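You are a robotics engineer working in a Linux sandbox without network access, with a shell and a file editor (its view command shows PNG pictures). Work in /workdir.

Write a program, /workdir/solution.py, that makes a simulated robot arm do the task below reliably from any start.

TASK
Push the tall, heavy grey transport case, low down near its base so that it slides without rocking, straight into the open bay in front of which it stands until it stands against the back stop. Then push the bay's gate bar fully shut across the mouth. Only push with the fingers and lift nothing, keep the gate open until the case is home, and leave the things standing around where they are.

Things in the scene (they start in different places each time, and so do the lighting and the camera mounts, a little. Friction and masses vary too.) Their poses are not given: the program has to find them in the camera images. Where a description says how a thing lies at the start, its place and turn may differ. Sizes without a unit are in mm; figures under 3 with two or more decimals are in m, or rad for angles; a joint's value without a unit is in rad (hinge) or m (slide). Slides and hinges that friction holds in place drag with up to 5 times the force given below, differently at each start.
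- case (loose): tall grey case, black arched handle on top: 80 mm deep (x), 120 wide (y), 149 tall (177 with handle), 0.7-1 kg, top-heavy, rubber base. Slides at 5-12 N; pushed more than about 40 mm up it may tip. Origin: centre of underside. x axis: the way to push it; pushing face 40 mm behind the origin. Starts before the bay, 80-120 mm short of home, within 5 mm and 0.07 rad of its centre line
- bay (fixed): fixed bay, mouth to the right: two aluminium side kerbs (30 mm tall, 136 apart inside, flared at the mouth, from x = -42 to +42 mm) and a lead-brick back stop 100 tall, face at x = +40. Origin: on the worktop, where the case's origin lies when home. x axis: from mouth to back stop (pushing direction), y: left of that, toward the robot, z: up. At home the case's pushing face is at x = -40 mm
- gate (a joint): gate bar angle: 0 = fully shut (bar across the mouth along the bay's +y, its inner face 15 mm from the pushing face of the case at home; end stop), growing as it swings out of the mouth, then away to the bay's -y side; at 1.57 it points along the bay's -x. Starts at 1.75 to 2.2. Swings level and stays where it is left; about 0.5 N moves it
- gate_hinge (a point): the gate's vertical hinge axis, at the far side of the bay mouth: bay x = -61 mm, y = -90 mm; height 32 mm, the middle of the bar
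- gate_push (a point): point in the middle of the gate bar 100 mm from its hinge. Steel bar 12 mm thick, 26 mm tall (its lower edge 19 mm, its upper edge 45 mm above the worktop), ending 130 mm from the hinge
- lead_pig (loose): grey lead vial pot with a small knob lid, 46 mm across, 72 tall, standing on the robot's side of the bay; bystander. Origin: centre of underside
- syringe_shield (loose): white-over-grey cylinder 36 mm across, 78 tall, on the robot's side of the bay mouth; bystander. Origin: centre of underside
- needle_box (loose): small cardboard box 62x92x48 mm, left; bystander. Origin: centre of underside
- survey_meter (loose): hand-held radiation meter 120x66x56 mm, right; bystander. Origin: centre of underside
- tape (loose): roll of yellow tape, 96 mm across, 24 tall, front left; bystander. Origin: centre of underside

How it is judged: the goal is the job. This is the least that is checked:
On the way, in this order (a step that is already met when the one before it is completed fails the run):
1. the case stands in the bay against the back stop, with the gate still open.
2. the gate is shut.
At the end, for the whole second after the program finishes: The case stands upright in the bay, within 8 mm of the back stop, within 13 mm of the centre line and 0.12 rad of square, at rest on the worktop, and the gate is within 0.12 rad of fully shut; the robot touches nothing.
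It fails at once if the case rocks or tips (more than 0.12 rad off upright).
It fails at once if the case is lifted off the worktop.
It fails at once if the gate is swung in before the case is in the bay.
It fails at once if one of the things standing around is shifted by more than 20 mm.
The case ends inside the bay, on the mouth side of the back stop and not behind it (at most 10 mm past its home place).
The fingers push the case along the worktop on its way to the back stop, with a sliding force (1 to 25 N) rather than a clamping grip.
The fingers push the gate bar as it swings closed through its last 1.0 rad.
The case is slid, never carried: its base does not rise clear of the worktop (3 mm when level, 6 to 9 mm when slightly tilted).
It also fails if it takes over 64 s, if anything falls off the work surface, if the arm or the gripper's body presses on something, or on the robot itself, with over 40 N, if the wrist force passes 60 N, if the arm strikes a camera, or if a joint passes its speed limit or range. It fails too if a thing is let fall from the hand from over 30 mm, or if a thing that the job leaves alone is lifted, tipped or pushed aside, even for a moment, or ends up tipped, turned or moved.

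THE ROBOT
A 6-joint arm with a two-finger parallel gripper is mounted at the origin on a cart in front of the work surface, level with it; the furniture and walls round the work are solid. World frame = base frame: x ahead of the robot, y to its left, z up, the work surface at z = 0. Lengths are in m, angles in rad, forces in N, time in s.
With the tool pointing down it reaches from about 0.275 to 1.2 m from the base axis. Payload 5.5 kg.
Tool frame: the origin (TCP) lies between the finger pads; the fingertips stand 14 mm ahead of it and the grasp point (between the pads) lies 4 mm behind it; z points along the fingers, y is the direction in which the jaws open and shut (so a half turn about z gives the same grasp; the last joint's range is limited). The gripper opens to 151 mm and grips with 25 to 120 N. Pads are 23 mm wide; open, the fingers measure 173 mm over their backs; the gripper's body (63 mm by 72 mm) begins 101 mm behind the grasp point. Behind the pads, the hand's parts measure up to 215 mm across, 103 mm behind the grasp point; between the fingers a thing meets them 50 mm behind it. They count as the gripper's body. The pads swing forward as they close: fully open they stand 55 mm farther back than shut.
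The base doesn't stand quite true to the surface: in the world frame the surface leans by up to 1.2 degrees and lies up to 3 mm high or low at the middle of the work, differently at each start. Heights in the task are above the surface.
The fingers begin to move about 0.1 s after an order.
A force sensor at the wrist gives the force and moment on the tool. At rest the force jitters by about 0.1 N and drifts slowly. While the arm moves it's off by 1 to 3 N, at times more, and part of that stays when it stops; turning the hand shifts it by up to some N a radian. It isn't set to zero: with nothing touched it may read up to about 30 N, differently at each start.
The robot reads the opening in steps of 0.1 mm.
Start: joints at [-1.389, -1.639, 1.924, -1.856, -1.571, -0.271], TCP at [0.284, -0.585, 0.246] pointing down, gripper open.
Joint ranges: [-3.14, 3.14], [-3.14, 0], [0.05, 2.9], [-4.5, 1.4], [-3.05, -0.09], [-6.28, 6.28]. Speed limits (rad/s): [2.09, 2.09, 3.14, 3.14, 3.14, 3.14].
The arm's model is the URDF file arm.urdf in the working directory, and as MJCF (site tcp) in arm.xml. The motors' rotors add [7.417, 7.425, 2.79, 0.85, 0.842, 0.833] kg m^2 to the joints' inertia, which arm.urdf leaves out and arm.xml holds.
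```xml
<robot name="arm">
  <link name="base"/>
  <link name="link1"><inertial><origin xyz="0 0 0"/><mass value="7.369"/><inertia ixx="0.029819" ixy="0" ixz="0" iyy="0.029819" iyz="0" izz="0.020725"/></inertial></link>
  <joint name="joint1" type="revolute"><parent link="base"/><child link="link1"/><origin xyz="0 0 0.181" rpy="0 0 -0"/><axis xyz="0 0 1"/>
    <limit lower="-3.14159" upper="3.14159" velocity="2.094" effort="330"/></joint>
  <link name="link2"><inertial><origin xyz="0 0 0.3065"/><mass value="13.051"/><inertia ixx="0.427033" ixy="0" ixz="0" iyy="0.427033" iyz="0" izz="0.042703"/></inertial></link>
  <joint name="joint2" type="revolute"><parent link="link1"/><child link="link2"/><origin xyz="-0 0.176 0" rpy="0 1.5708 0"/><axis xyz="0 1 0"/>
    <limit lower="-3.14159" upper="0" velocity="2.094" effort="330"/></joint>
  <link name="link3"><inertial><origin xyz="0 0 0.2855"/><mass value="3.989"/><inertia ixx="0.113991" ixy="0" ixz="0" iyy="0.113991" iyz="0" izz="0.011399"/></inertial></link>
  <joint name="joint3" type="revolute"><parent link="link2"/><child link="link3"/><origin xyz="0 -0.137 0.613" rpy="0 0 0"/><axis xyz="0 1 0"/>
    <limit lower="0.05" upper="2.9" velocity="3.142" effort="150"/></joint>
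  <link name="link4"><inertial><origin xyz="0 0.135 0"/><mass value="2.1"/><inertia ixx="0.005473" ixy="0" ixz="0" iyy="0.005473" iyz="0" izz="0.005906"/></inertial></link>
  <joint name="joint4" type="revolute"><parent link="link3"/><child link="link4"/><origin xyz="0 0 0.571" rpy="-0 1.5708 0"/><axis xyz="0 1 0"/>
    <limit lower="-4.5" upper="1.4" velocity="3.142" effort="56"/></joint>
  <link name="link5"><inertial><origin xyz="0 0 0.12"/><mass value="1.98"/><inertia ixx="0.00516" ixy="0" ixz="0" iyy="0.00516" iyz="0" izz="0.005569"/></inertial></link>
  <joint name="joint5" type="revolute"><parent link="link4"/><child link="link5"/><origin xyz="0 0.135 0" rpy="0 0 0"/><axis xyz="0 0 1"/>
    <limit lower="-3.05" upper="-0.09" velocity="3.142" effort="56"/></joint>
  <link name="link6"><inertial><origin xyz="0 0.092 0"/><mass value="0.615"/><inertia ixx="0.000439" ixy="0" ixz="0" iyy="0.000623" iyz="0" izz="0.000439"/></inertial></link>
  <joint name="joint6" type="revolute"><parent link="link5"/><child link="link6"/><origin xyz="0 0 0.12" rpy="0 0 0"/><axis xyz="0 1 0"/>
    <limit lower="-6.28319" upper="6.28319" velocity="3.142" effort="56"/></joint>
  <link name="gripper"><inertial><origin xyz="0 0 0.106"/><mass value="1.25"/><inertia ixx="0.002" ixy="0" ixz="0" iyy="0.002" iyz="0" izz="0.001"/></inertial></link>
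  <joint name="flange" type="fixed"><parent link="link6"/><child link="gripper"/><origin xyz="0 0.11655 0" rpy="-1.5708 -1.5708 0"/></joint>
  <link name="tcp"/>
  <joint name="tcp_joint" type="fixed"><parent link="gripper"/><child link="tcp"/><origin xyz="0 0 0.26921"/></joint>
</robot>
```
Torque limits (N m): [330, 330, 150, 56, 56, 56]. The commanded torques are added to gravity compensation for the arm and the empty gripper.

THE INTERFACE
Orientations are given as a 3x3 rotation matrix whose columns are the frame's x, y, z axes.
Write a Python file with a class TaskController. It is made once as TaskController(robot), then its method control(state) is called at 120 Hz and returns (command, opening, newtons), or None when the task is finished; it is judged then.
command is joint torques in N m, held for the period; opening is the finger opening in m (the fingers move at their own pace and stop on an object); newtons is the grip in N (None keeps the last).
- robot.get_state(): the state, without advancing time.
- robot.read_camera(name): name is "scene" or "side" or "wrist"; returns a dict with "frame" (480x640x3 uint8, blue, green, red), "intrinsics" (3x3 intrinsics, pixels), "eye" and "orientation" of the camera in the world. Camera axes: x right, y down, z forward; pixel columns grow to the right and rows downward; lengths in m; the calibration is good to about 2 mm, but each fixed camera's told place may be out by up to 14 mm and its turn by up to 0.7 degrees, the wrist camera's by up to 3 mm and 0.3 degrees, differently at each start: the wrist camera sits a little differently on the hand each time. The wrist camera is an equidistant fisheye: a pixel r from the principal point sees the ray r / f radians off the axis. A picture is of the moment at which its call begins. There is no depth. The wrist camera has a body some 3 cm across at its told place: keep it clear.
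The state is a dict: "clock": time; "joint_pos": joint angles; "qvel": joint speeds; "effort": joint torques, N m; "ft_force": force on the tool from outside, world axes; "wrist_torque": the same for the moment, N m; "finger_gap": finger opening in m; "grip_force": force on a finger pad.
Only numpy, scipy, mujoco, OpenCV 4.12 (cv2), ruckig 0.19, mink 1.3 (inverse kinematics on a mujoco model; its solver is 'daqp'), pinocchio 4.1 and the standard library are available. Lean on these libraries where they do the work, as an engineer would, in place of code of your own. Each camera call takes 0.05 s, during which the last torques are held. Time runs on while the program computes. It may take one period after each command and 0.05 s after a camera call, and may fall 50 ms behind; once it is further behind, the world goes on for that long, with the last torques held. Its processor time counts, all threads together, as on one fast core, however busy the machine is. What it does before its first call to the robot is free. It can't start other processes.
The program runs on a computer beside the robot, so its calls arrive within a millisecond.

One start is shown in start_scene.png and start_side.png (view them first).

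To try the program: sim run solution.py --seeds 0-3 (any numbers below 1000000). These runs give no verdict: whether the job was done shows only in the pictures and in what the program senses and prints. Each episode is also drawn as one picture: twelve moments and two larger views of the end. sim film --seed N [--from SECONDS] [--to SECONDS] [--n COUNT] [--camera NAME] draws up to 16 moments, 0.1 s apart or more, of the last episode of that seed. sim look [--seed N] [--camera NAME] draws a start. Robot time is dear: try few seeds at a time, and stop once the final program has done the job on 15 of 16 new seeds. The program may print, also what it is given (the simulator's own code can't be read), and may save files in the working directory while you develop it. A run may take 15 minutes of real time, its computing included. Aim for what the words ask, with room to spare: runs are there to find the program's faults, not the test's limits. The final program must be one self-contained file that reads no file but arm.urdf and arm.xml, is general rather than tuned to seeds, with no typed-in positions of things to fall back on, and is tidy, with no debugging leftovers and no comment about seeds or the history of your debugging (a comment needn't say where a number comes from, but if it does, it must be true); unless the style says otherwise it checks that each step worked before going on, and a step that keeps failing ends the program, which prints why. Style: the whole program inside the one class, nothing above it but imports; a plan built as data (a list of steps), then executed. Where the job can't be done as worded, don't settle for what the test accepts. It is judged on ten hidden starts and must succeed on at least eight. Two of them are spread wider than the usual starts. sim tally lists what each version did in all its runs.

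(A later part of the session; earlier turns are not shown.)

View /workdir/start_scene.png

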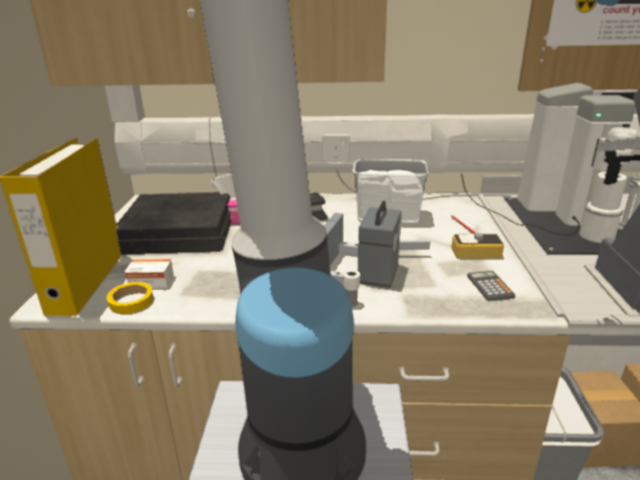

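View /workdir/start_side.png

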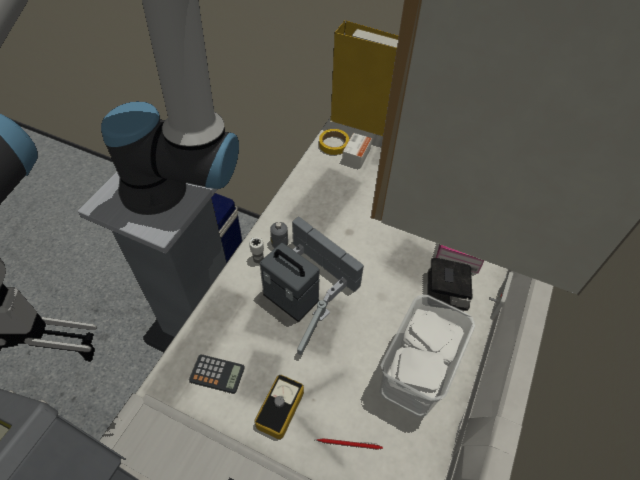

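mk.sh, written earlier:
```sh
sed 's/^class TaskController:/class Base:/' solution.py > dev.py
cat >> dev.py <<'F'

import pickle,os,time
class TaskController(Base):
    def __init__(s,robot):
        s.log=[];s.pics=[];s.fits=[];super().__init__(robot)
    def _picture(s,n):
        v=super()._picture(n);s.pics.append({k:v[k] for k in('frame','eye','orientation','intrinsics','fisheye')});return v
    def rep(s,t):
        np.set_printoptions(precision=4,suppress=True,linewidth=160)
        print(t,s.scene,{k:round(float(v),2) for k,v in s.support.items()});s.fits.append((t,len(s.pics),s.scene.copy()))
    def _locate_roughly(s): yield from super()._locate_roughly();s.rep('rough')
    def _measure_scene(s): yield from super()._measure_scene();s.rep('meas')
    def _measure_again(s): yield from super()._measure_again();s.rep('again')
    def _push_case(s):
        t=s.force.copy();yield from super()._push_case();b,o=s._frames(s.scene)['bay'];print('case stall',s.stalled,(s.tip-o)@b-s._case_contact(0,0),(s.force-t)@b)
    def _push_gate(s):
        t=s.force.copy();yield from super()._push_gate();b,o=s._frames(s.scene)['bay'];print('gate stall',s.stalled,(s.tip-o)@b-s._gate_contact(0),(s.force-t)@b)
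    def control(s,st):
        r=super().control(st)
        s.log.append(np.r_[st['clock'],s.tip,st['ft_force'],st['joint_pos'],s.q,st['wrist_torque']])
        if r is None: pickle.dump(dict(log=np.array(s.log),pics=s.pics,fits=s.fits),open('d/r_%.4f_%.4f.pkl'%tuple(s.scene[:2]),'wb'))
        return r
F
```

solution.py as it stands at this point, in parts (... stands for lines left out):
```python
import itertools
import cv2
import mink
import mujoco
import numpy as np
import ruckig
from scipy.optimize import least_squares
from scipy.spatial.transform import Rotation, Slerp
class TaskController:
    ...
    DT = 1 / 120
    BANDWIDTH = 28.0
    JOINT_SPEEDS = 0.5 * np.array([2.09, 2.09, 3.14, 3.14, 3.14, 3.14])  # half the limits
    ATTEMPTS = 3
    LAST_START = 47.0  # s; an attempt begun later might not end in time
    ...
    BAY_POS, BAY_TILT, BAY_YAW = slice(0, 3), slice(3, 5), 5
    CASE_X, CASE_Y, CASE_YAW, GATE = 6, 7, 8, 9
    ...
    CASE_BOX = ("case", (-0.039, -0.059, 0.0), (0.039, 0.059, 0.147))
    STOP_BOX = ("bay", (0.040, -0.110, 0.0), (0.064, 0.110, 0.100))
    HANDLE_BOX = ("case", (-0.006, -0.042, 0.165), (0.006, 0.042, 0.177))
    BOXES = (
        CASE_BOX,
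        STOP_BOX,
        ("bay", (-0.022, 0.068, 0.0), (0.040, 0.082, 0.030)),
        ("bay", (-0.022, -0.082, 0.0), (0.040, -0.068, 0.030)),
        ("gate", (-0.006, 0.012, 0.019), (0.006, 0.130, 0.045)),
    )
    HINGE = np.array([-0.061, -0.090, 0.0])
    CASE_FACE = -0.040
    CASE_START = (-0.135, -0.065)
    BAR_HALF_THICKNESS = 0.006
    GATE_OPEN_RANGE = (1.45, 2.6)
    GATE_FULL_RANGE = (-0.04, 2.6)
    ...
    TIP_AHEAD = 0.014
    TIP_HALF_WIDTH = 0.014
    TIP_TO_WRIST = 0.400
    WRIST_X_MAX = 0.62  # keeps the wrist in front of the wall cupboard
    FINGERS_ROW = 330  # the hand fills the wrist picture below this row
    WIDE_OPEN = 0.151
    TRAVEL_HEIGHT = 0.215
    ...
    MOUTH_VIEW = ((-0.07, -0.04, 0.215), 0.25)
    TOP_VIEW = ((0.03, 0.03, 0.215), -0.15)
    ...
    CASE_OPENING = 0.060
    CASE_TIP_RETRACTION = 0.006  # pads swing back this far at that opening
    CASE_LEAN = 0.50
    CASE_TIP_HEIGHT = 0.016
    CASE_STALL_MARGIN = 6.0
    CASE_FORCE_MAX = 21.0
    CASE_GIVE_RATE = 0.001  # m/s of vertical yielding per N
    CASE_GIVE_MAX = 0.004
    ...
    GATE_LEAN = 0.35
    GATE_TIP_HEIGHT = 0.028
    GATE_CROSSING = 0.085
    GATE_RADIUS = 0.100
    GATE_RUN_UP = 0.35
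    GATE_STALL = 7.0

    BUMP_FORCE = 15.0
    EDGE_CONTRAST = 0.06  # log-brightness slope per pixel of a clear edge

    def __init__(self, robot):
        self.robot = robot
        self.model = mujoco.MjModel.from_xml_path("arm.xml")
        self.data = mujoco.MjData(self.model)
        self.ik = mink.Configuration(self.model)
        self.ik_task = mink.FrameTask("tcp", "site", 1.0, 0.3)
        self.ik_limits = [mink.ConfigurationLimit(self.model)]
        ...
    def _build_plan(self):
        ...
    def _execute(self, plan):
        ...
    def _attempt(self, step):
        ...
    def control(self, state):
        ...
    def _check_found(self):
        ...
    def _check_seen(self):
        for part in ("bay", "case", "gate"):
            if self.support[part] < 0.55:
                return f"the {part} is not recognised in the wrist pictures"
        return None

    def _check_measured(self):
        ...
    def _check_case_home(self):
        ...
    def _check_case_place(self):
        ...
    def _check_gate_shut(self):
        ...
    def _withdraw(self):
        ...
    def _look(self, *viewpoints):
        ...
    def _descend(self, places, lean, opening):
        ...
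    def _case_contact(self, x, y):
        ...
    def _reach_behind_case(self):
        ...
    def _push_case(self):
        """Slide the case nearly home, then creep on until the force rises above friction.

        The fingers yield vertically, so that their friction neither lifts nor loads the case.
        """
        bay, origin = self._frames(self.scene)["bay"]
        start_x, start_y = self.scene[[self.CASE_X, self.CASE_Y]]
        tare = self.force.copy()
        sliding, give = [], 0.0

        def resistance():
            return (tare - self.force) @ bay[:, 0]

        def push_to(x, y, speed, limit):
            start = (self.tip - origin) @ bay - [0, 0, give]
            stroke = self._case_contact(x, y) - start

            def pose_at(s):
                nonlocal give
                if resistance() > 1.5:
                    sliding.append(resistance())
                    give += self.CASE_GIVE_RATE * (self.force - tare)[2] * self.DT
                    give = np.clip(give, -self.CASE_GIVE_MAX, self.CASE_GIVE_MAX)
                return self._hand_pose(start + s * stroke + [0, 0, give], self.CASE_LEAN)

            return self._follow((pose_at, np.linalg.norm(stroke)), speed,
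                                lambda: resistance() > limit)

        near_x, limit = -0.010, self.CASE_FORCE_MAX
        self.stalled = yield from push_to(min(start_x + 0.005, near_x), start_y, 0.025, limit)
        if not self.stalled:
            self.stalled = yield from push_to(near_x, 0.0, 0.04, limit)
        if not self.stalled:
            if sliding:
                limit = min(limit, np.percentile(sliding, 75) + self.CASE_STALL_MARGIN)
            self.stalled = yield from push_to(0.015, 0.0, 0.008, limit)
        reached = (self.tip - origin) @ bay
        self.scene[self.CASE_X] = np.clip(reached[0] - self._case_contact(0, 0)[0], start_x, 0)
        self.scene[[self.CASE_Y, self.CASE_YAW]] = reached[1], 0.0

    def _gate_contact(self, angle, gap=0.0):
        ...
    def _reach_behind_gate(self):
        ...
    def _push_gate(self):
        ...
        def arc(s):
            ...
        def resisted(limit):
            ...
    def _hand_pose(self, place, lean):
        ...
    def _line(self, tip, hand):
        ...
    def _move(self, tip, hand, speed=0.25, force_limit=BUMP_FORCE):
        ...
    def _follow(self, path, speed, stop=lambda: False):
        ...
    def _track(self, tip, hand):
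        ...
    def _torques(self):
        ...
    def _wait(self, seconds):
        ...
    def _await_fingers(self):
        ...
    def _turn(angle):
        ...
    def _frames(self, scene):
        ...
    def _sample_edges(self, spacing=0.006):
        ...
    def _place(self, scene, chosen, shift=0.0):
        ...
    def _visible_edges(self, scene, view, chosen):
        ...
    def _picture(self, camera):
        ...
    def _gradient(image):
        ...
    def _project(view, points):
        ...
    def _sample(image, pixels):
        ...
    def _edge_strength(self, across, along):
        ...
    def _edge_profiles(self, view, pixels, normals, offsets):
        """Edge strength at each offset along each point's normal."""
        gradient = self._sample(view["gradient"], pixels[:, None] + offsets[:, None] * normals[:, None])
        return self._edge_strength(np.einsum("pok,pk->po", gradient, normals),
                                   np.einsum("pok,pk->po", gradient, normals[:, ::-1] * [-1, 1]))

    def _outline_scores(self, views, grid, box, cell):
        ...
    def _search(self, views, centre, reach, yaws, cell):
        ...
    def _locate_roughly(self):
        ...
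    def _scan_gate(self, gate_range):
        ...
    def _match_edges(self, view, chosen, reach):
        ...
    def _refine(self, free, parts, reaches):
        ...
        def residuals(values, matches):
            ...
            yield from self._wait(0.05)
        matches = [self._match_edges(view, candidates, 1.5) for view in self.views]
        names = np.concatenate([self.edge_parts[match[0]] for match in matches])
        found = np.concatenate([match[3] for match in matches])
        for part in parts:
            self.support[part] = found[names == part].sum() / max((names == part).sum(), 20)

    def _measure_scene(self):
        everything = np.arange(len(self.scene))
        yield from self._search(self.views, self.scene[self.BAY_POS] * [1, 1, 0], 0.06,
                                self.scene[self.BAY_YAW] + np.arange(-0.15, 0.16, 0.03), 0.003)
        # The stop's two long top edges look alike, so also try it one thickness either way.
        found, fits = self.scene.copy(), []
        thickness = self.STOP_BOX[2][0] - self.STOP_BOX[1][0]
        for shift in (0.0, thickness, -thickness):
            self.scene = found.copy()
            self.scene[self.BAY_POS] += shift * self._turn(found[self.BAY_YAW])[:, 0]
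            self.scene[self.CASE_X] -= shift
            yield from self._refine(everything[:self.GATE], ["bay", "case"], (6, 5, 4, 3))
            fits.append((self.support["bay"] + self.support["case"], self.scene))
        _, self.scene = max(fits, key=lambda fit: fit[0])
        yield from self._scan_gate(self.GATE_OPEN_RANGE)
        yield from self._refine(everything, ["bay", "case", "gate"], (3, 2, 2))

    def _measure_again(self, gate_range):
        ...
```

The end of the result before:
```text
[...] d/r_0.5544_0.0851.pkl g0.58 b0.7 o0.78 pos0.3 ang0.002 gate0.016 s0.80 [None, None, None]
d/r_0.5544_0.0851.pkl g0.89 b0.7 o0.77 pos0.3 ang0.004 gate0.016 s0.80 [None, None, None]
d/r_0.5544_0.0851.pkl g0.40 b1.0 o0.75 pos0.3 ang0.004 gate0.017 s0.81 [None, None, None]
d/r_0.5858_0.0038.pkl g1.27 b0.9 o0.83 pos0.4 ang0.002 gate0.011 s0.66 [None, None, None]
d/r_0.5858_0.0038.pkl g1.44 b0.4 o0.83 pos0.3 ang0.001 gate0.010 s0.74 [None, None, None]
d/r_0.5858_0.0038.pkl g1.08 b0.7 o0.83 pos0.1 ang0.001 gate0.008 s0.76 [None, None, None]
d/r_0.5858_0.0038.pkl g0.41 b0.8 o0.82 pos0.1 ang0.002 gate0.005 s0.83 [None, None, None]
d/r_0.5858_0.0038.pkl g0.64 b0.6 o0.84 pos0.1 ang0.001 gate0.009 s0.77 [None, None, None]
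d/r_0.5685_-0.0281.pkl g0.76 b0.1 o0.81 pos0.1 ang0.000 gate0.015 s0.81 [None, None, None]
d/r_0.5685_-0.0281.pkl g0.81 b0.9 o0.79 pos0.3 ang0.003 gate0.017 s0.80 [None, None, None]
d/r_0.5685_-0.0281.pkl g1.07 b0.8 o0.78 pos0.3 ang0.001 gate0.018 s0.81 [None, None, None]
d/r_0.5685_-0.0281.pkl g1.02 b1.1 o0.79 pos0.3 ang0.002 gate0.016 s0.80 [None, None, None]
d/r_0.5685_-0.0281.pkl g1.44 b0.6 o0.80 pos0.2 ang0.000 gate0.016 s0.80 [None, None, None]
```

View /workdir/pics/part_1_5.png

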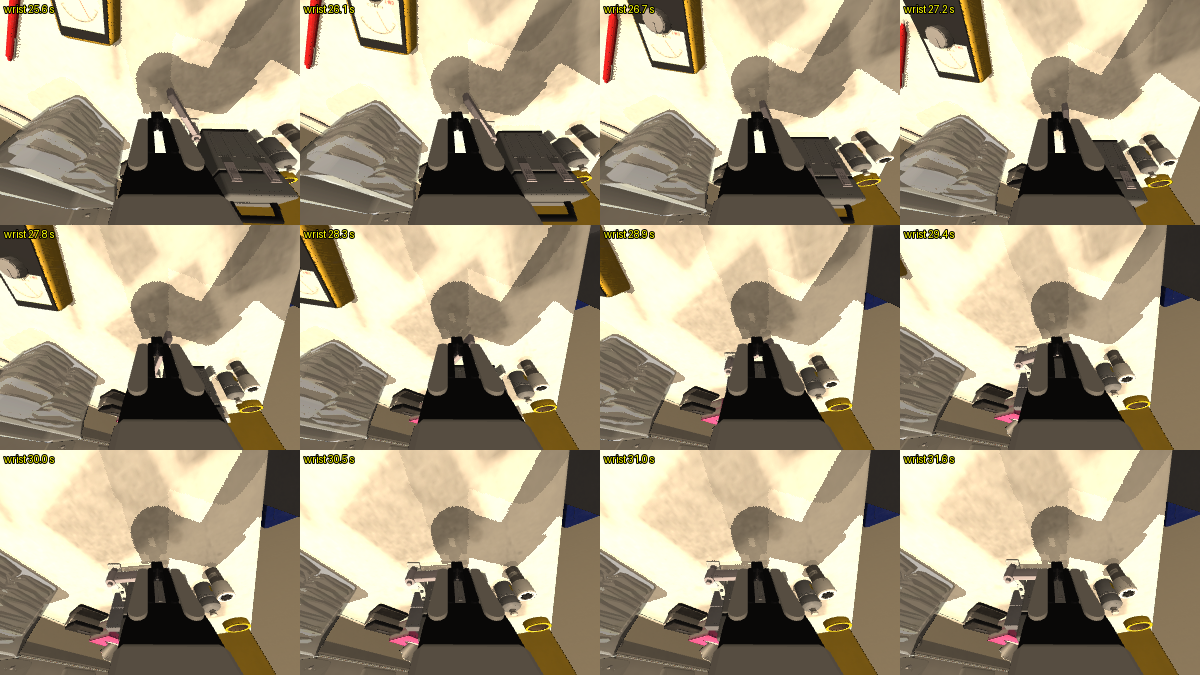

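```bash
cd /workdir; python - <<'E'
s=open('solution.py').read()
def rep(a,b,n=1):
    global s
    assert s.count(a)==n,(a,s.count(a)); s=s.replace(a,b)
rep('''        for part in ("bay", "case", "gate"):
            if self.support[part] < 0.55:
''','''        for part, share in self.EDGES_NEEDED.items():
            if self.support[part] < share:
''')
rep("of a clear edge\n","of a clear edge\n    EDGES_NEEDED = dict(bay=0.6, case=0.6, gate=0.45)  # share of a part's edges to be found\n")
rep('''        reached = (self.tip - origin) @ bay
''','''
        # Where the fingers stopped is the first guess for the next fit.
        reached = (self.tip - origin) @ bay
''')
rep('''    def _measure_scene(self):
''','''    def _measure_scene(self):
        """Fit bay, case and gate to the wrist pictures, near where the bay was found."""
''')
rep('''            gradient''','''            gradient''',0)
rep('''        gradient = self._sample(view["gradient"], pixels[:, None] + offsets[:, None] * normals[:, None])
''','''        probes = pixels[:, None] + offsets[:, None] * normals[:, None]
        gradient = self._sample(view["gradient"], probes)
''')
open('solution.py','w').write(s)
E
sed -n 1,345p solution.py; awk 'length>100' solution.py; python kin.py | awk '{print $4,$5,$7}' | tr '\n' ';'
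```

```bash
cd /workdir; sim run solution.py --seeds 100-103
```

```text
import itertools

import cv2
import mink
import mujoco
import numpy as np
import ruckig
from scipy.optimize import least_squares
from scipy.spatial.transform import Rotation, Slerp


class TaskController:
    """Slides the transport case into its bay, then pushes the gate shut.

    The side camera finds the bay roughly; a wire-frame model of bay, case and
    gate is then fitted to the edges in wrist-camera pictures. Both pushes end on
    force and are confirmed in a new picture. Actions are generators that yield
    once per control period. Lengths are in m, angles in rad, forces in N.
    """

    DT = 1 / 120
    BANDWIDTH = 28.0
    JOINT_SPEEDS = 0.5 * np.array([2.09, 2.09, 3.14, 3.14, 3.14, 3.14])  # half the limits
    ATTEMPTS = 3
    LAST_START = 47.0  # s; an attempt begun later might not end in time

    # Entries of the scene estimate: the bay in the world, case and gate in the bay.
    BAY_POS, BAY_TILT, BAY_YAW = slice(0, 3), slice(3, 5), 5
    CASE_X, CASE_Y, CASE_YAW, GATE = 6, 7, 8, 9

    # The model: boxes (part, low corner, high corner), each in its part's frame.
    # The case's box is a little undersize because its edges are rounded.
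    CASE_BOX = ("case", (-0.039, -0.059, 0.0), (0.039, 0.059, 0.147))
    STOP_BOX = ("bay", (0.040, -0.110, 0.0), (0.064, 0.110, 0.100))
    HANDLE_BOX = ("case", (-0.006, -0.042, 0.165), (0.006, 0.042, 0.177))
    BOXES = (
        CASE_BOX,
        STOP_BOX,
        ("bay", (-0.022, 0.068, 0.0), (0.040, 0.082, 0.030)),
        ("bay", (-0.022, -0.082, 0.0), (0.040, -0.068, 0.030)),
        ("gate", (-0.006, 0.012, 0.019), (0.006, 0.130, 0.045)),
    )
    HINGE = np.array([-0.061, -0.090, 0.0])
    CASE_FACE = -0.040
    CASE_START = (-0.135, -0.065)
    BAR_HALF_THICKNESS = 0.006
    GATE_OPEN_RANGE = (1.45, 2.6)
    GATE_FULL_RANGE = (-0.04, 2.6)

    # The hand and the room it has.
    TIP_AHEAD = 0.014
    TIP_HALF_WIDTH = 0.014
    TIP_TO_WRIST = 0.400
    WRIST_X_MAX = 0.62  # keeps the wrist in front of the wall cupboard
    FINGERS_ROW = 330  # the hand fills the wrist picture below this row
    WIDE_OPEN = 0.151
    TRAVEL_HEIGHT = 0.215

    # Viewpoints: fingertip place in the bay frame, and the hand's backward lean.
    MOUTH_VIEW = ((-0.07, -0.04, 0.215), 0.25)
    TOP_VIEW = ((0.03, 0.03, 0.215), -0.15)

    # Pushing the case: two fingers, apart so that they hold it square.
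    CASE_OPENING = 0.060
    CASE_TIP_RETRACTION = 0.006  # pads swing back this far at that opening
    CASE_LEAN = 0.50
    CASE_TIP_HEIGHT = 0.016
    CASE_STALL_MARGIN = 6.0
    CASE_FORCE_MAX = 21.0
    CASE_GIVE_RATE = 0.001  # m/s of vertical yielding per N
    CASE_GIVE_MAX = 0.004

    # Pushing the gate: fingers shut.
    GATE_LEAN = 0.35
    GATE_TIP_HEIGHT = 0.028
    GATE_CROSSING = 0.085
    GATE_RADIUS = 0.100
    GATE_RUN_UP = 0.35
    GATE_STALL = 7.0

    BUMP_FORCE = 15.0
    EDGE_CONTRAST = 0.06  # log-brightness slope per pixel of a clear edge
    EDGES_NEEDED = dict(bay=0.6, case=0.6, gate=0.45)  # share of a part's edges to be found

    def __init__(self, robot):
        self.robot = robot
        self.model = mujoco.MjModel.from_xml_path("arm.xml")
        self.data = mujoco.MjData(self.model)
        self.ik = mink.Configuration(self.model)
        self.ik_task = mink.FrameTask("tcp", "site", 1.0, 0.3)
        self.ik_limits = [mink.ConfigurationLimit(self.model)]
        self.edge_points, self.edge_dirs, self.edge_parts = self._sample_edges()

        self.scene = np.zeros(10)
        self.support = {}
        self.views = []
        self.stalled = False
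        self.opening = self.WIDE_OPEN

        self.state = robot.get_state()
        self.force = np.array(self.state["ft_force"])
        self.q = np.array(self.state["joint_pos"])
        self.qd, self.qdd, self.integral = np.zeros((3, 6))
        self.ik.update(self.q)
        tcp = self.ik.get_transform_frame_to_world("tcp", "site")
        self.hand = Rotation.from_matrix(tcp.rotation().as_matrix())
        self.tip = tcp.translation() + self.hand.apply([0, 0, self.TIP_AHEAD])

        self.execution = self._execute(self._build_plan())

    # ------------------------------------------------------------------ plan

    def _build_plan(self):
        """Each step is its actions, then a check that names what is wrong, if anything."""
        return [
            dict(name="find the bay",
                 actions=[(self._locate_roughly,)],
                 check=self._check_found),
            dict(name="measure bay, case and gate",
                 actions=[(self._look, self.MOUTH_VIEW, self.TOP_VIEW),
                          (self._measure_scene,)],
                 check=self._check_measured),
            dict(name="push the case home",
                 actions=[(self._reach_behind_case,),
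                          (self._push_case,),
                          (self._withdraw,),
                          (self._look, self.MOUTH_VIEW),
                          (self._measure_again, self.GATE_OPEN_RANGE)],
                 check=self._check_case_home),
            dict(name="push the gate shut",
                 actions=[(self._reach_behind_gate,),
                          (self._push_gate,),
                          (self._withdraw,),
                          (self._look, self.MOUTH_VIEW),
                          (self._measure_again, self.GATE_FULL_RANGE)],
                 check=self._check_gate_shut),
        ]

    def _execute(self, plan):
        for step in plan:
            for attempt in range(1, self.ATTEMPTS + 1):
                if self.state["clock"] > self.LAST_START:
                    raise RuntimeError(f"no time left to {step['name']}")
                fault = yield from self._attempt(step)
                if not fault:
                    break
                print(f"{step['name']}, attempt {attempt}: {fault}")
            else:
                raise RuntimeError(f"could not {step['name']}: {fault}")
            print(f"{self.state['clock']:.1f} s: done: {step['name']}")
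        print(f"Finished: case {-1000 * self.scene[self.CASE_X]:.1f} mm from the stop, "
              f"gate at {self.scene[self.GATE]:.3f} rad")

    def _attempt(self, step):
        """Run one step; returns what went wrong, or None."""
        try:
            for action, *arguments in step["actions"]:
                yield from action(*arguments)
        except RuntimeError as error:
            yield from self._withdraw()
            return str(error)
        return step["check"]()

    def control(self, state):
        self.state = state
        self.force += 0.3 * (state["ft_force"] - self.force)
        try:
            next(self.execution)
        except StopIteration:
            return None
        except RuntimeError as error:
            print(f"Giving up: {error}")
            return None
        return self._torques(), self.opening, 40.0

    # ---------------------------------------------------------------- checks

    def _check_found(self):
        if self.support["outline"] < 0.3:
            return "nothing like the case and the back stop is in view"
        return None

    def _check_seen(self):
        for part, share in self.EDGES_NEEDED.items():
            if self.support[part] < share:
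                return f"the {part} is not recognised in the wrist pictures"
        return None

    def _check_measured(self):
        if abs(self.scene[self.CASE_Y]) > 0.02 or abs(self.scene[self.CASE_YAW]) > 0.2:
            return "the case does not stand in line with the bay"
        if abs(self.scene[self.BAY_POS][2]) > 0.015:
            return "the bay does not seem to stand on the worktop"
        return self._check_seen()

    def _check_case_home(self):
        if not self.stalled:
            return "the back stop was not felt"
        return self._check_seen() or self._check_case_place()

    def _check_case_place(self):
        x, y, yaw = self.scene[[self.CASE_X, self.CASE_Y, self.CASE_YAW]]
        if abs(x) > 0.005 or abs(y) > 0.011 or abs(yaw) > 0.08:
            return f"the case is off its home by ({x:.3f}, {y:.3f}) m and {yaw:.2f} rad"
        return None

    def _check_gate_shut(self):
        if not self.stalled:
            return "the gate's end stop was not felt"
        if self.scene[self.GATE] > 0.06:
            return f"the gate is still {self.scene[self.GATE]:.2f} rad open"
        return self._check_seen() or self._check_case_place()

    # --------------------------------------------------------------- actions

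    def _withdraw(self):
        """Back off from whatever was pushed, then rise to travel height."""
        bay, _ = self._frames(self.scene)["bay"]
        yield from self._follow(self._line(self.tip + bay @ [-0.015, 0, 0], self.hand), 0.1)
        yield from self._move(np.r_[self.tip[:2], max(self.tip[2], self.TRAVEL_HEIGHT)], self.hand)

    def _look(self, *viewpoints):
        """Take a wrist picture from each viewpoint, the fingers opened out of the way."""
        self.opening = self.WIDE_OPEN
        self.views = []
        for place, lean in viewpoints:
            yield from self._move(*self._hand_pose(place, lean))
            yield from self._await_fingers()
            yield from self._wait(0.15)
            self.views.append(self._picture("wrist"))
            yield from self._wait(0.1)

    def _descend(self, places, lean, opening):
        """Travel to above the first of some places in the bay frame, then go through them."""
        self.opening = opening
        yield from self._move(*self._hand_pose((*places[0][:2], self.TRAVEL_HEIGHT), lean))
        yield from self._await_fingers()
        for place in places:
            yield from self._move(*self._hand_pose(place, lean), speed=0.15, force_limit=8.0)
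        yield from self._wait(0.2)

    def _case_contact(self, x, y):
        """Fingertip place at which the fingers meet the case when it stands at (x, y)."""
        sin, cos = np.sin(self.CASE_LEAN), np.cos(self.CASE_LEAN)
        return np.array([
            x + self.CASE_FACE - self.TIP_HALF_WIDTH * cos + self.CASE_TIP_RETRACTION * sin,
            y,
            self.CASE_TIP_HEIGHT - self.CASE_TIP_RETRACTION * cos])

    def _reach_behind_case(self):
        place = self._case_contact(self.scene[self.CASE_X] - 0.025, self.scene[self.CASE_Y])
        yield from self._descend([place], self.CASE_LEAN, self.CASE_OPENING)

    def _push_case(self):
        """Slide the case nearly home, then creep on until the force rises above friction.

        The fingers yield vertically, so that their friction neither lifts nor loads the case.
        """
        bay, origin = self._frames(self.scene)["bay"]
        start_x, start_y = self.scene[[self.CASE_X, self.CASE_Y]]
        tare = self.force.copy()
        sliding, give = [], 0.0

        def resistance():
            return (tare - self.force) @ bay[:, 0]

        def push_to(x, y, speed, limit):
            start = (self.tip - origin) @ bay - [0, 0, give]
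            stroke = self._case_contact(x, y) - start

            def pose_at(s):
                nonlocal give
                if resistance() > 1.5:
                    sliding.append(resistance())
                    give += self.CASE_GIVE_RATE * (self.force - tare)[2] * self.DT
                    give = np.clip(give, -self.CASE_GIVE_MAX, self.CASE_GIVE_MAX)
                return self._hand_pose(start + s * stroke + [0, 0, give], self.CASE_LEAN)

            return self._follow((pose_at, np.linalg.norm(stroke)), speed,
                                lambda: resistance() > limit)

        near_x, limit = -0.010, self.CASE_FORCE_MAX
        self.stalled = yield from push_to(min(start_x + 0.005, near_x), start_y, 0.025, limit)
        if not self.stalled:
            self.stalled = yield from push_to(near_x, 0.0, 0.04, limit)
        if not self.stalled:
            if sliding:
                limit = min(limit, np.percentile(sliding, 75) + self.CASE_STALL_MARGIN)
            self.stalled = yield from push_to(0.015, 0.0, 0.008, limit)

        # Where the fingers stopped is the first guess for the next fit.
        reached = (self.tip - origin) @ bay
        self.scene[self.CASE_X] = np.clip(reached[0] - self._case_contact(0, 0)[0], start_x, 0)
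        self.scene[[self.CASE_Y, self.CASE_YAW]] = reached[1], 0.0

    def _gate_contact(self, angle, gap=0.0):
        """Fingertip place that leaves a gap to the bar's outer face at this gate angle."""
        offset = self.BAR_HALF_THICKNESS + self.TIP_HALF_WIDTH + gap
        return self.HINGE + self._turn(angle) @ [-offset, self.GATE_RADIUS, self.GATE_TIP_HEIGHT]

    def _reach_behind_gate(self):
        """Come down before the mouth and cross the bar low, well under the cupboard."""
        place = self._gate_contact(self.scene[self.GATE] + self.GATE_RUN_UP)
        route = [(place[0], 0.0, self.GATE_CROSSING), (*place[:2], self.GATE_CROSSING), place]
        yield from self._descend(route, self.GATE_LEAN, 0.0)

    def _push_gate(self):
        """Swing the bar round its hinge, then creep on until its end stop is felt."""
        first, last = self.scene[self.GATE] + self.GATE_RUN_UP, 0.10
        tare = self.force.copy()

        def arc(s):
            return self._hand_pose(self._gate_contact(first + s * (last - first)), self.GATE_LEAN)

        def resisted(limit):
            return lambda: np.linalg.norm(self.force - tare) > limit

        self.stalled = yield from self._follow(
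            (arc, self.GATE_RADIUS * abs(first - last)), 0.06, resisted(self.BUMP_FORCE))
        if not self.stalled:
            beyond = self._hand_pose(self._gate_contact(0.0, gap=-0.012), self.GATE_LEAN)
            self.stalled = yield from self._follow(
                self._line(*beyond), 0.008, resisted(self.GATE_STALL))

    # ---------------------------------------------------------------- motion

    def _hand_pose(self, place, lean):
        """World fingertip point and hand orientation for a place in the bay frame.

        The hand leans back from the bay with its camera trailing, and toward the
        robot as far as the cupboard demands.
        """
        bay, origin = self._frames(self.scene)["bay"]
        tip = origin + bay @ place
        hand = Rotation.from_matrix(bay) * Rotation.from_euler("y", np.pi - lean)
        x, _, z = -self.TIP_TO_WRIST * hand.apply([0, 0, 1])
        allowed = np.arcsin(np.clip((self.WRIST_X_MAX - tip[0]) / np.hypot(x, z), -0.7, 1))
        excess = 0.03 * np.logaddexp(0, (np.arctan2(x, z) - allowed) / 0.03)  # smooth max(0, .)
        return tip, Rotation.from_euler("y", -excess) * hand

    def _line(self, tip, hand):
        """A straight path from the present pose: (pose as a function of 0..1, length)."""
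        start = self.tip
        turn = Slerp([0, 1], Rotation.concatenate([self.hand, hand]))
        length = max(np.linalg.norm(tip - start), 0.5 * (hand * self.hand.inv()).magnitude())
32.6 0.5 (0.121,;31.7 0.41 (0.152,;31.8 0.32 (0.109,;33.0 0.55 (0.121,;32.6 0.5 (0.095,;32.7 0.4 (0.03,;32.5 0.42 (0.039,;31.9 0.34 (0.071,;32.0 0.29 (0.058,;32.7 0.52 (0.039,;32.7 0.4 (0.031,;32.9 0.33 (0.03,;32.0 0.42 (0.03,;31.9 0.32 (0.03,;33.1 0.27 (0.034,;32.3 0.51 (0.03,;32.7 0.35 (0.03,;33.9 0.3 (0.019,;
```

```text
seed 100: ran (35.27 s, 0.35 s of it while the program computed)
  peaks (forces smoothed over 0.04 s; joint_speed as a share of its limit): {'wrist_N': 11.76, 'joint_speed': 0.33}
  printed:
    1.4 s: done: find the bay
    7.6 s: done: measure bay, case and gate
    19.8 s: done: push the case home
    34.0 s: done: push the gate shut
    Finished: case 0.9 mm from the stop, gate at 0.011 rad
seed 101: ran (35.89 s, 0.2 s of it while the program computed)
  peaks (forces smoothed over 0.04 s; joint_speed as a share of its limit): {'wrist_N': 11.13, 'joint_speed': 0.33}
  printed:
    1.3 s: done: find the bay
    7.9 s: done: measure bay, case and gate
    20.4 s: done: push the case home
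    34.6 s: done: push the gate shut
    Finished: case 0.8 mm from the stop, gate at 0.011 rad
seed 102: ran (36.7 s, 0.15 s of it while the program computed)
  peaks (forces smoothed over 0.04 s; joint_speed as a share of its limit): {'wrist_N': 11.53, 'joint_speed': 0.39}
  printed:
    1.2 s: done: find the bay
    7.4 s: done: measure bay, case and gate
    20.6 s: done: push the case home
    35.4 s: done: push the gate shut
    Finished: case 0.5 mm from the stop, gate at 0.005 rad
seed 103: ran (35.44 s, 0.15 s of it while the program computed)
  peaks (forces smoothed over 0.04 s; joint_speed as a share of its limit): {'wrist_N': 10.74, 'joint_speed': 0.35}
  printed:
    1.2 s: done: find the bay
    7.9 s: done: measure bay, case and gate
    20.1 s: done: push the case home
    34.1 s: done: push the gate shut
    Finished: case 0.9 mm from the stop, gate at 0.008 rad
seed 100 drawn, picture: /workdir/pics/film_15_100.png
seed 101 drawn, picture: /workdir/pics/film_15_101.png
seed 102 drawn, picture: /workdir/pics/film_15_102.png
seed 103 drawn, picture: /workdir/pics/film_15_103.png
4 run
```

```bash
cd /workdir; sim run solution.py --seeds 104-109 | grep -v "done:\|printed\|drawn"
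```

View /workdir/pics/film_15_102.png

```text
seed 104: ran (36.37 s, 0.3 s of it while the program computed)
  peaks (forces smoothed over 0.04 s; joint_speed as a share of its limit): {'wrist_N': 12.17, 'joint_speed': 0.39}
    Finished: case 0.9 mm from the stop, gate at 0.003 rad
seed 105: ran (36.97 s, 0.35 s of it while the program computed)
  peaks (forces smoothed over 0.04 s; joint_speed as a share of its limit): {'wrist_N': 11.49, 'joint_speed': 0.34}
    Finished: case 1.2 mm from the stop, gate at 0.013 rad
seed 106: ran (36.67 s, 0.4 s of it while the program computed)
  peaks (forces smoothed over 0.04 s; joint_speed as a share of its limit): {'wrist_N': 10.5, 'joint_speed': 0.31}
    Finished: case 1.1 mm from the stop, gate at 0.009 rad
seed 107: ran (36.18 s, 0.2 s of it while the program computed)
  peaks (forces smoothed over 0.04 s; joint_speed as a share of its limit): {'wrist_N': 10.64, 'joint_speed': 0.34}
    Finished: case 1.0 mm from the stop, gate at 0.012 rad
seed 108: ran (36.76 s, 0.4 s of it while the program computed)
  peaks (forces smoothed over 0.04 s; joint_speed as a share of its limit): {'wrist_N': 12.06, 'joint_speed': 0.38}
    Finished: case 1.2 mm from the stop, gate at -0.001 rad
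seed 109: ran (36.72 s, 0.25 s of it while the program computed)
  peaks (forces smoothed over 0.04 s; joint_speed as a share of its limit): {'wrist_N': 11.63, 'joint_speed': 0.37}
    Finished: case 1.4 mm from the stop, gate at 0.012 rad
6 run
```

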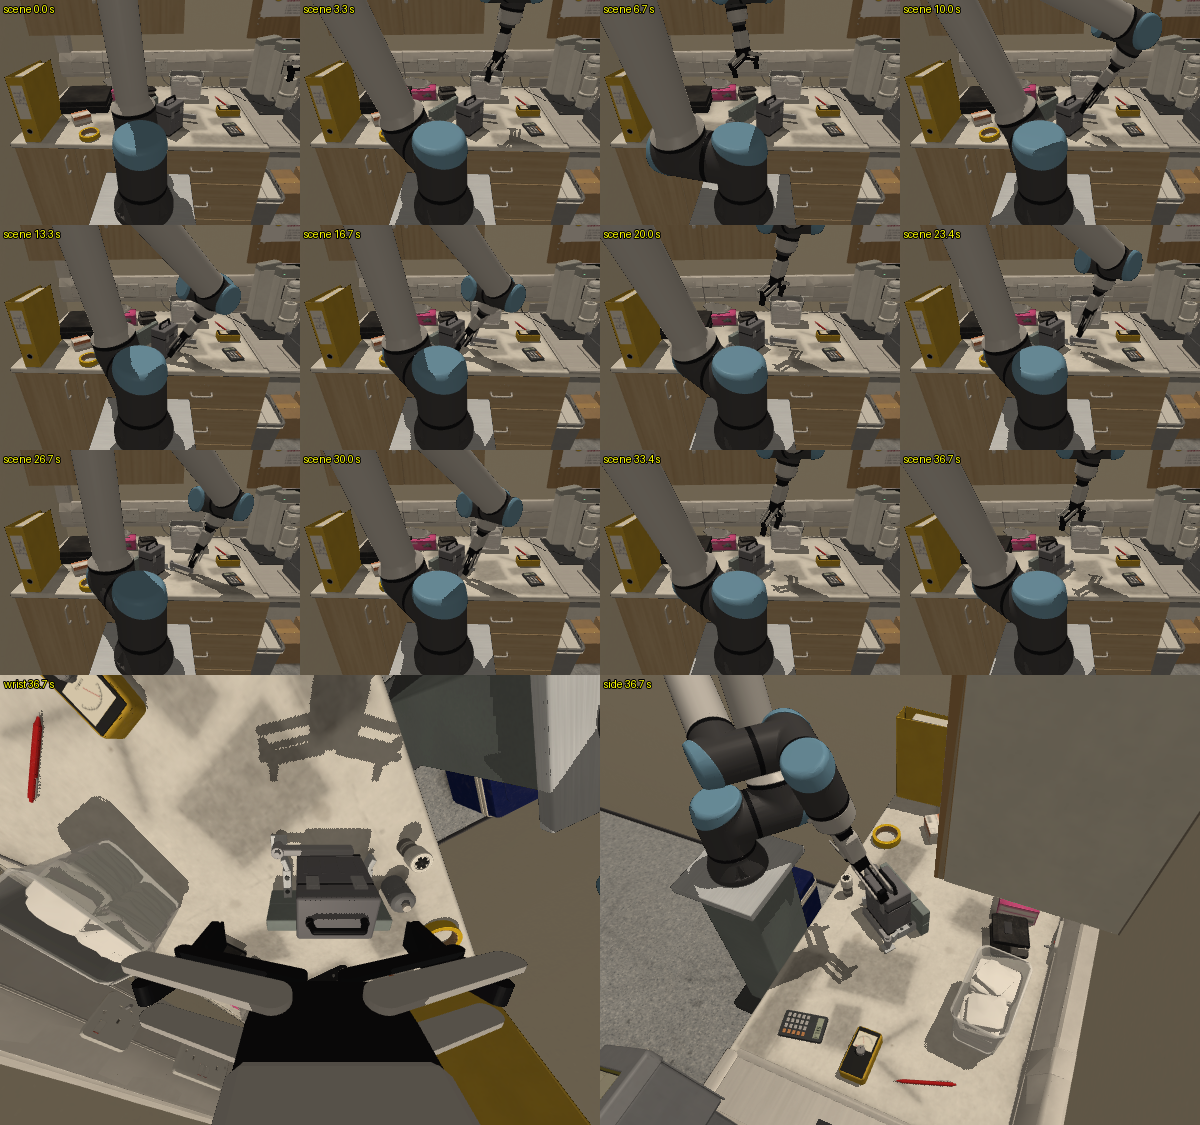

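```bash
cd /workdir; sim run solution.py --seeds 110-115 | grep -v "done:\|printed\|drawn"; python -c "
import cv2,glob,numpy as np
T=[]
for s in range(100,116):
  im=cv2.imread(glob.glob(f'pics/film_*_{s}.png')[0])[790:970,230:460];im=cv2.resize(im,None,fx=2,fy=2,interpolation=cv2.INTER_CUBIC);cv2.putText(im,str(s),(5,25),0,.8,(0,0,255),2);T.append(im)
cv2.imwrite('m.png',np.vstack([np.hstack(T[i:i+4]) for i in range(0,16,4)]))"; sim tally; sim film --seed 110 --from 11.5 --to 18 --n 12 --camera side
```

View /workdir/m.png

```text
seed 110: ran (36.6 s, 0.3 s of it while the program computed)
  peaks (forces smoothed over 0.04 s; joint_speed as a share of its limit): {'wrist_N': 12.03, 'joint_speed': 0.35}
    Finished: case 0.3 mm from the stop, gate at 0.014 rad
seed 111: ran (35.74 s, 0.15 s of it while the program computed)
  peaks (forces smoothed over 0.04 s; joint_speed as a share of its limit): {'wrist_N': 12.15, 'joint_speed': 0.35}
    Finished: case 0.9 mm from the stop, gate at 0.010 rad
seed 112: ran (37.22 s, 0.35 s of it while the program computed)
  peaks (forces smoothed over 0.04 s; joint_speed as a share of its limit): {'wrist_N': 11.92, 'joint_speed': 0.5}
    Finished: case 1.5 mm from the stop, gate at 0.015 rad
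seed 113: ran (37.05 s, 0.3 s of it while the program computed)
  peaks (forces smoothed over 0.04 s; joint_speed as a share of its limit): {'wrist_N': 12.42, 'joint_speed': 0.33}
    Finished: case 1.5 mm from the stop, gate at 0.014 rad
seed 114: ran (35.88 s, 0.05 s of it while the program computed)
  peaks (forces smoothed over 0.04 s; joint_speed as a share of its limit): {'wrist_N': 11.05, 'joint_speed': 0.4}
    Finished: case 1.2 mm from the stop, gate at 0.009 rad
seed 115: ran (36.71 s, 0.05 s of it while the program computed)
  peaks (forces smoothed over 0.04 s; joint_speed as a share of its limit): {'wrist_N': 11.61, 'joint_speed': 0.35}
    Finished: case 1.1 mm from the stop, gate at 0.011 rad
6 run
version 1, p0.py: 1 runs, on seeds 1; peak wrist force 0 N, highest fall 0 mm, largest shift of a thing to be left alone 0 mm
version 2, p1.py: 2 runs, on seeds 1-2; peak wrist force 2 N, highest fall 0 mm, largest shift of a thing to be left alone 0 mm
version 3, dev.py: 2 runs, on seeds 1-2; peak wrist force 10 N, highest fall 0 mm, largest shift of a thing to be left alone 0 mm
version 4, touch.py: 2 runs, on seeds 3-4; peak wrist force 6 N, highest fall 0 mm, largest shift of a thing to be left alone 0 mm
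version 5, dev.py: 4 runs, on seeds 3-6; peak wrist force 12 N, highest fall 0 mm, largest shift of a thing to be left alone 0 mm
version 6, solution.py as it stands: 16 runs, on seeds 100-115; peak wrist force 12 N, highest fall 0 mm, largest shift of a thing to be left alone 0 mm
picture: /workdir/pics/part_2_110.png
```

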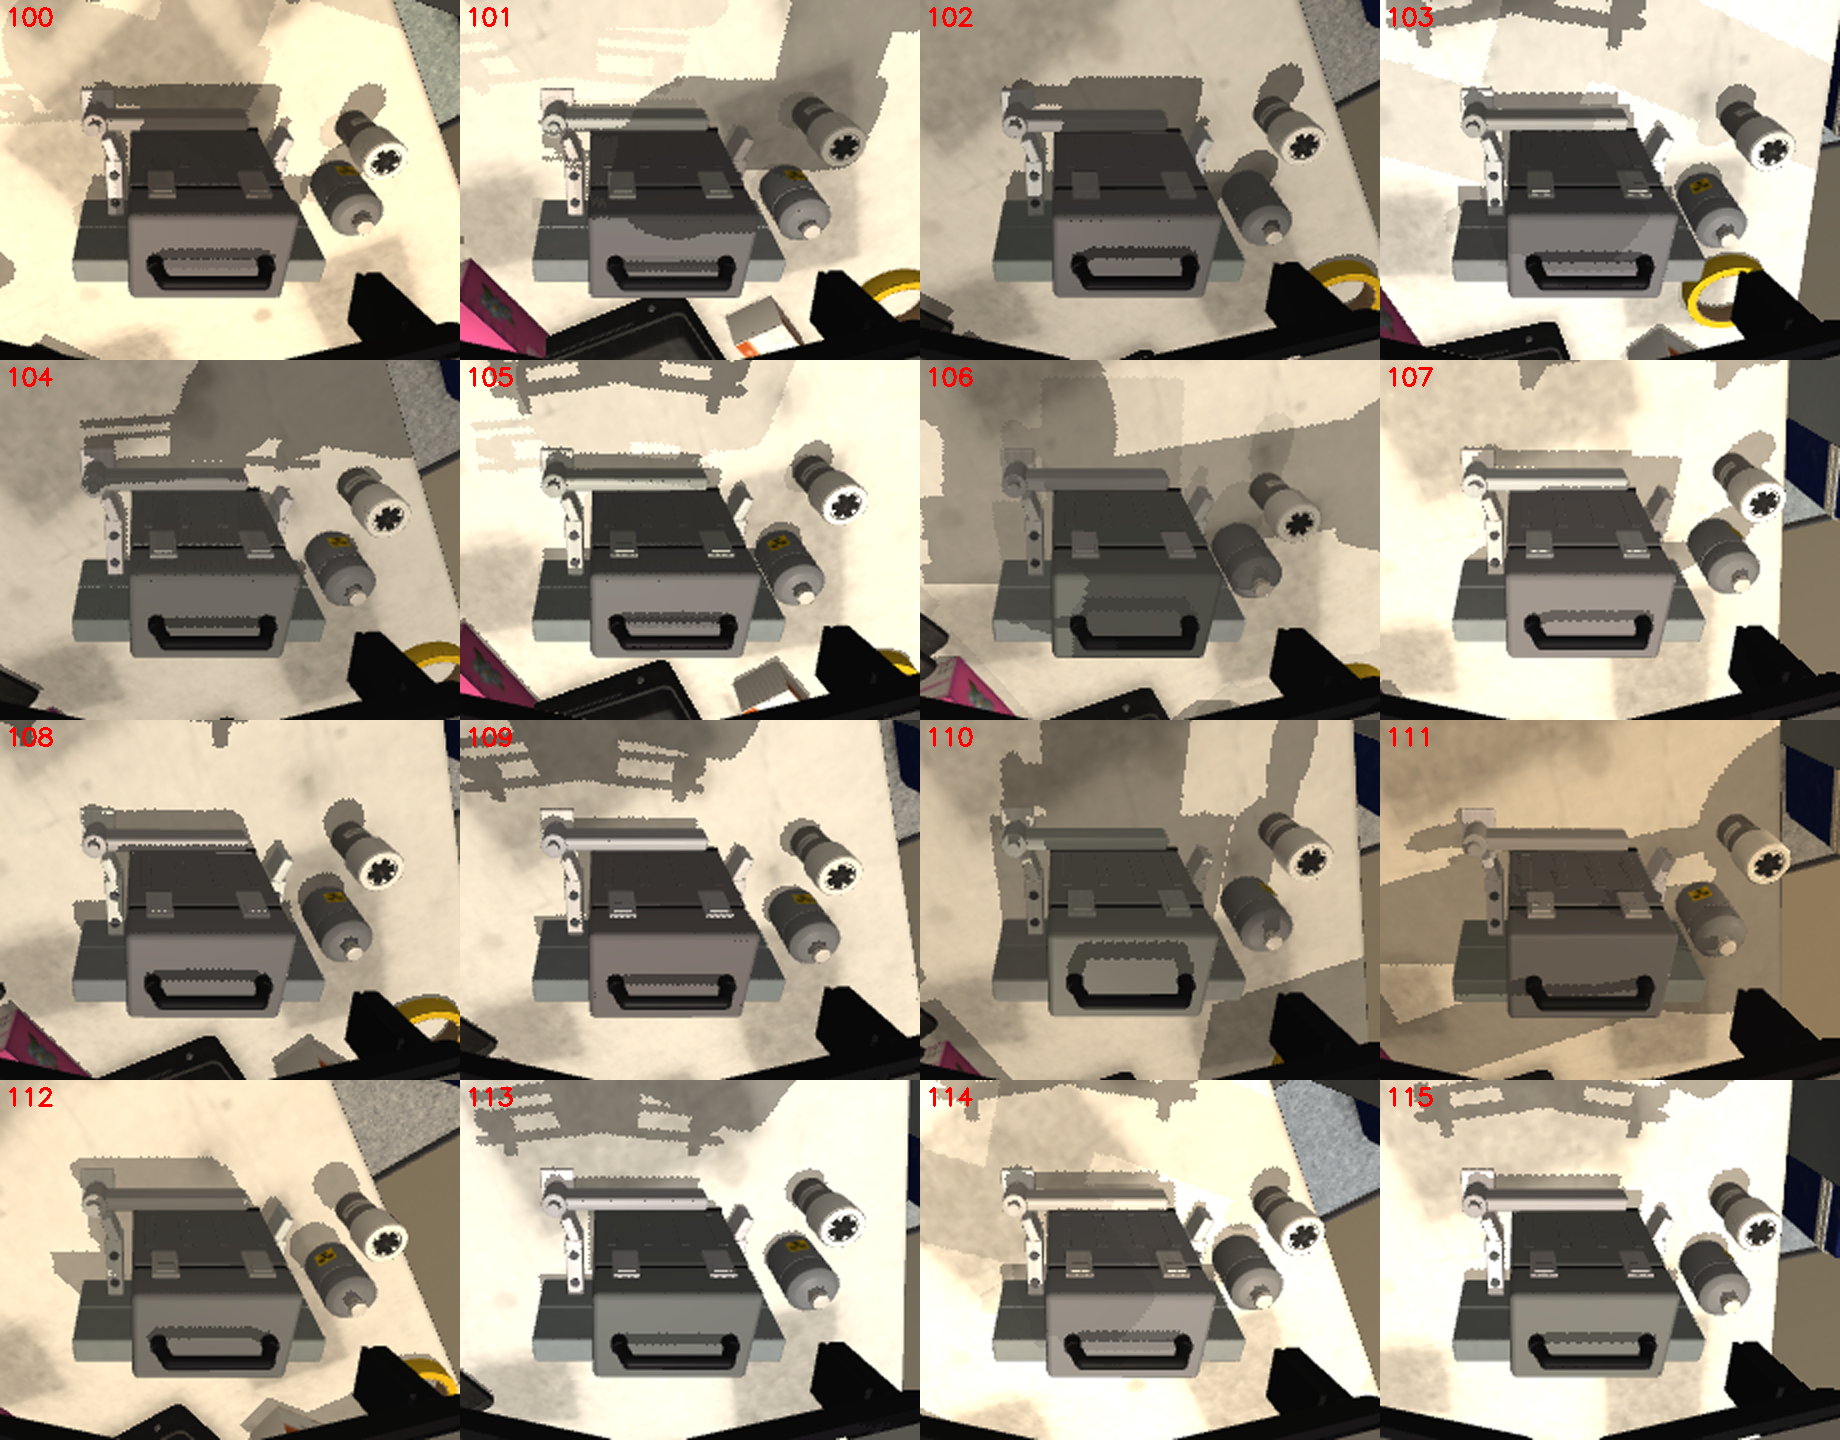

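View /workdir/pics/part_2_110.png

```bash
cd /workdir; mkdir -p scratch; mv d p0.py p1.py base.py dev.py touch.py off.py kin.py an.py stress.py u.py mk.sh m*.png scratch/; rm -rf __pycache__; ls; grep -n -i "seed\|debug" solution.py
```

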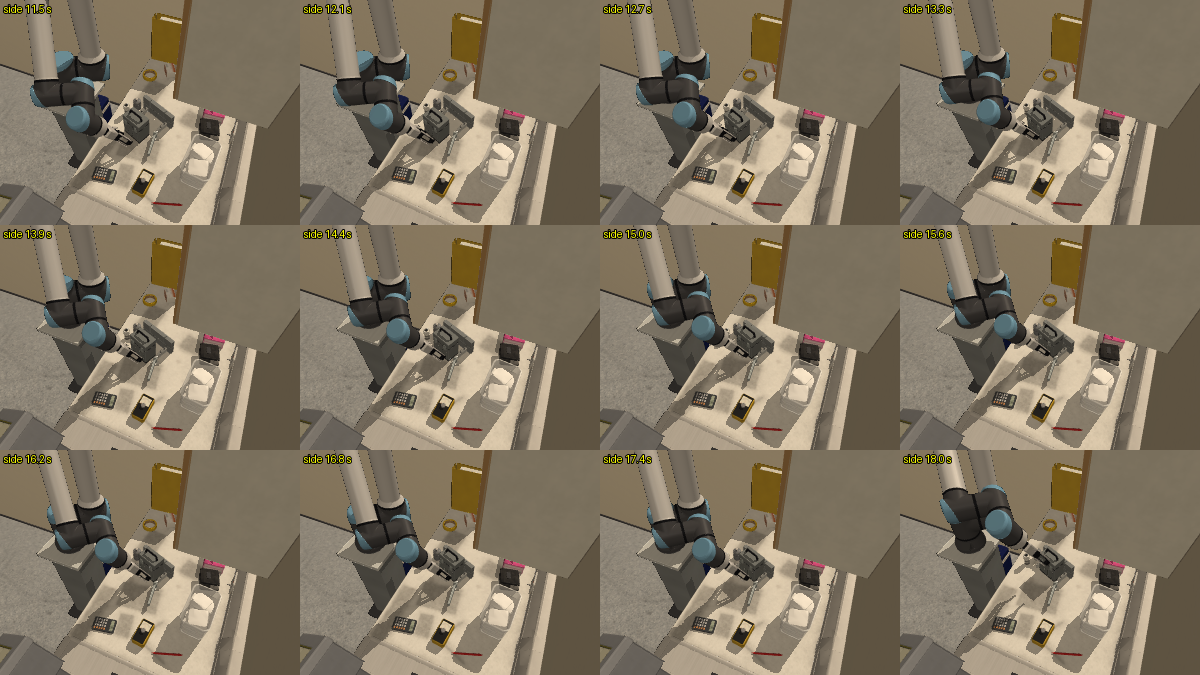

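```text
arm.urdf
arm.xml
pics
scratch
solution.py
start_scene.png
start_side.png
```

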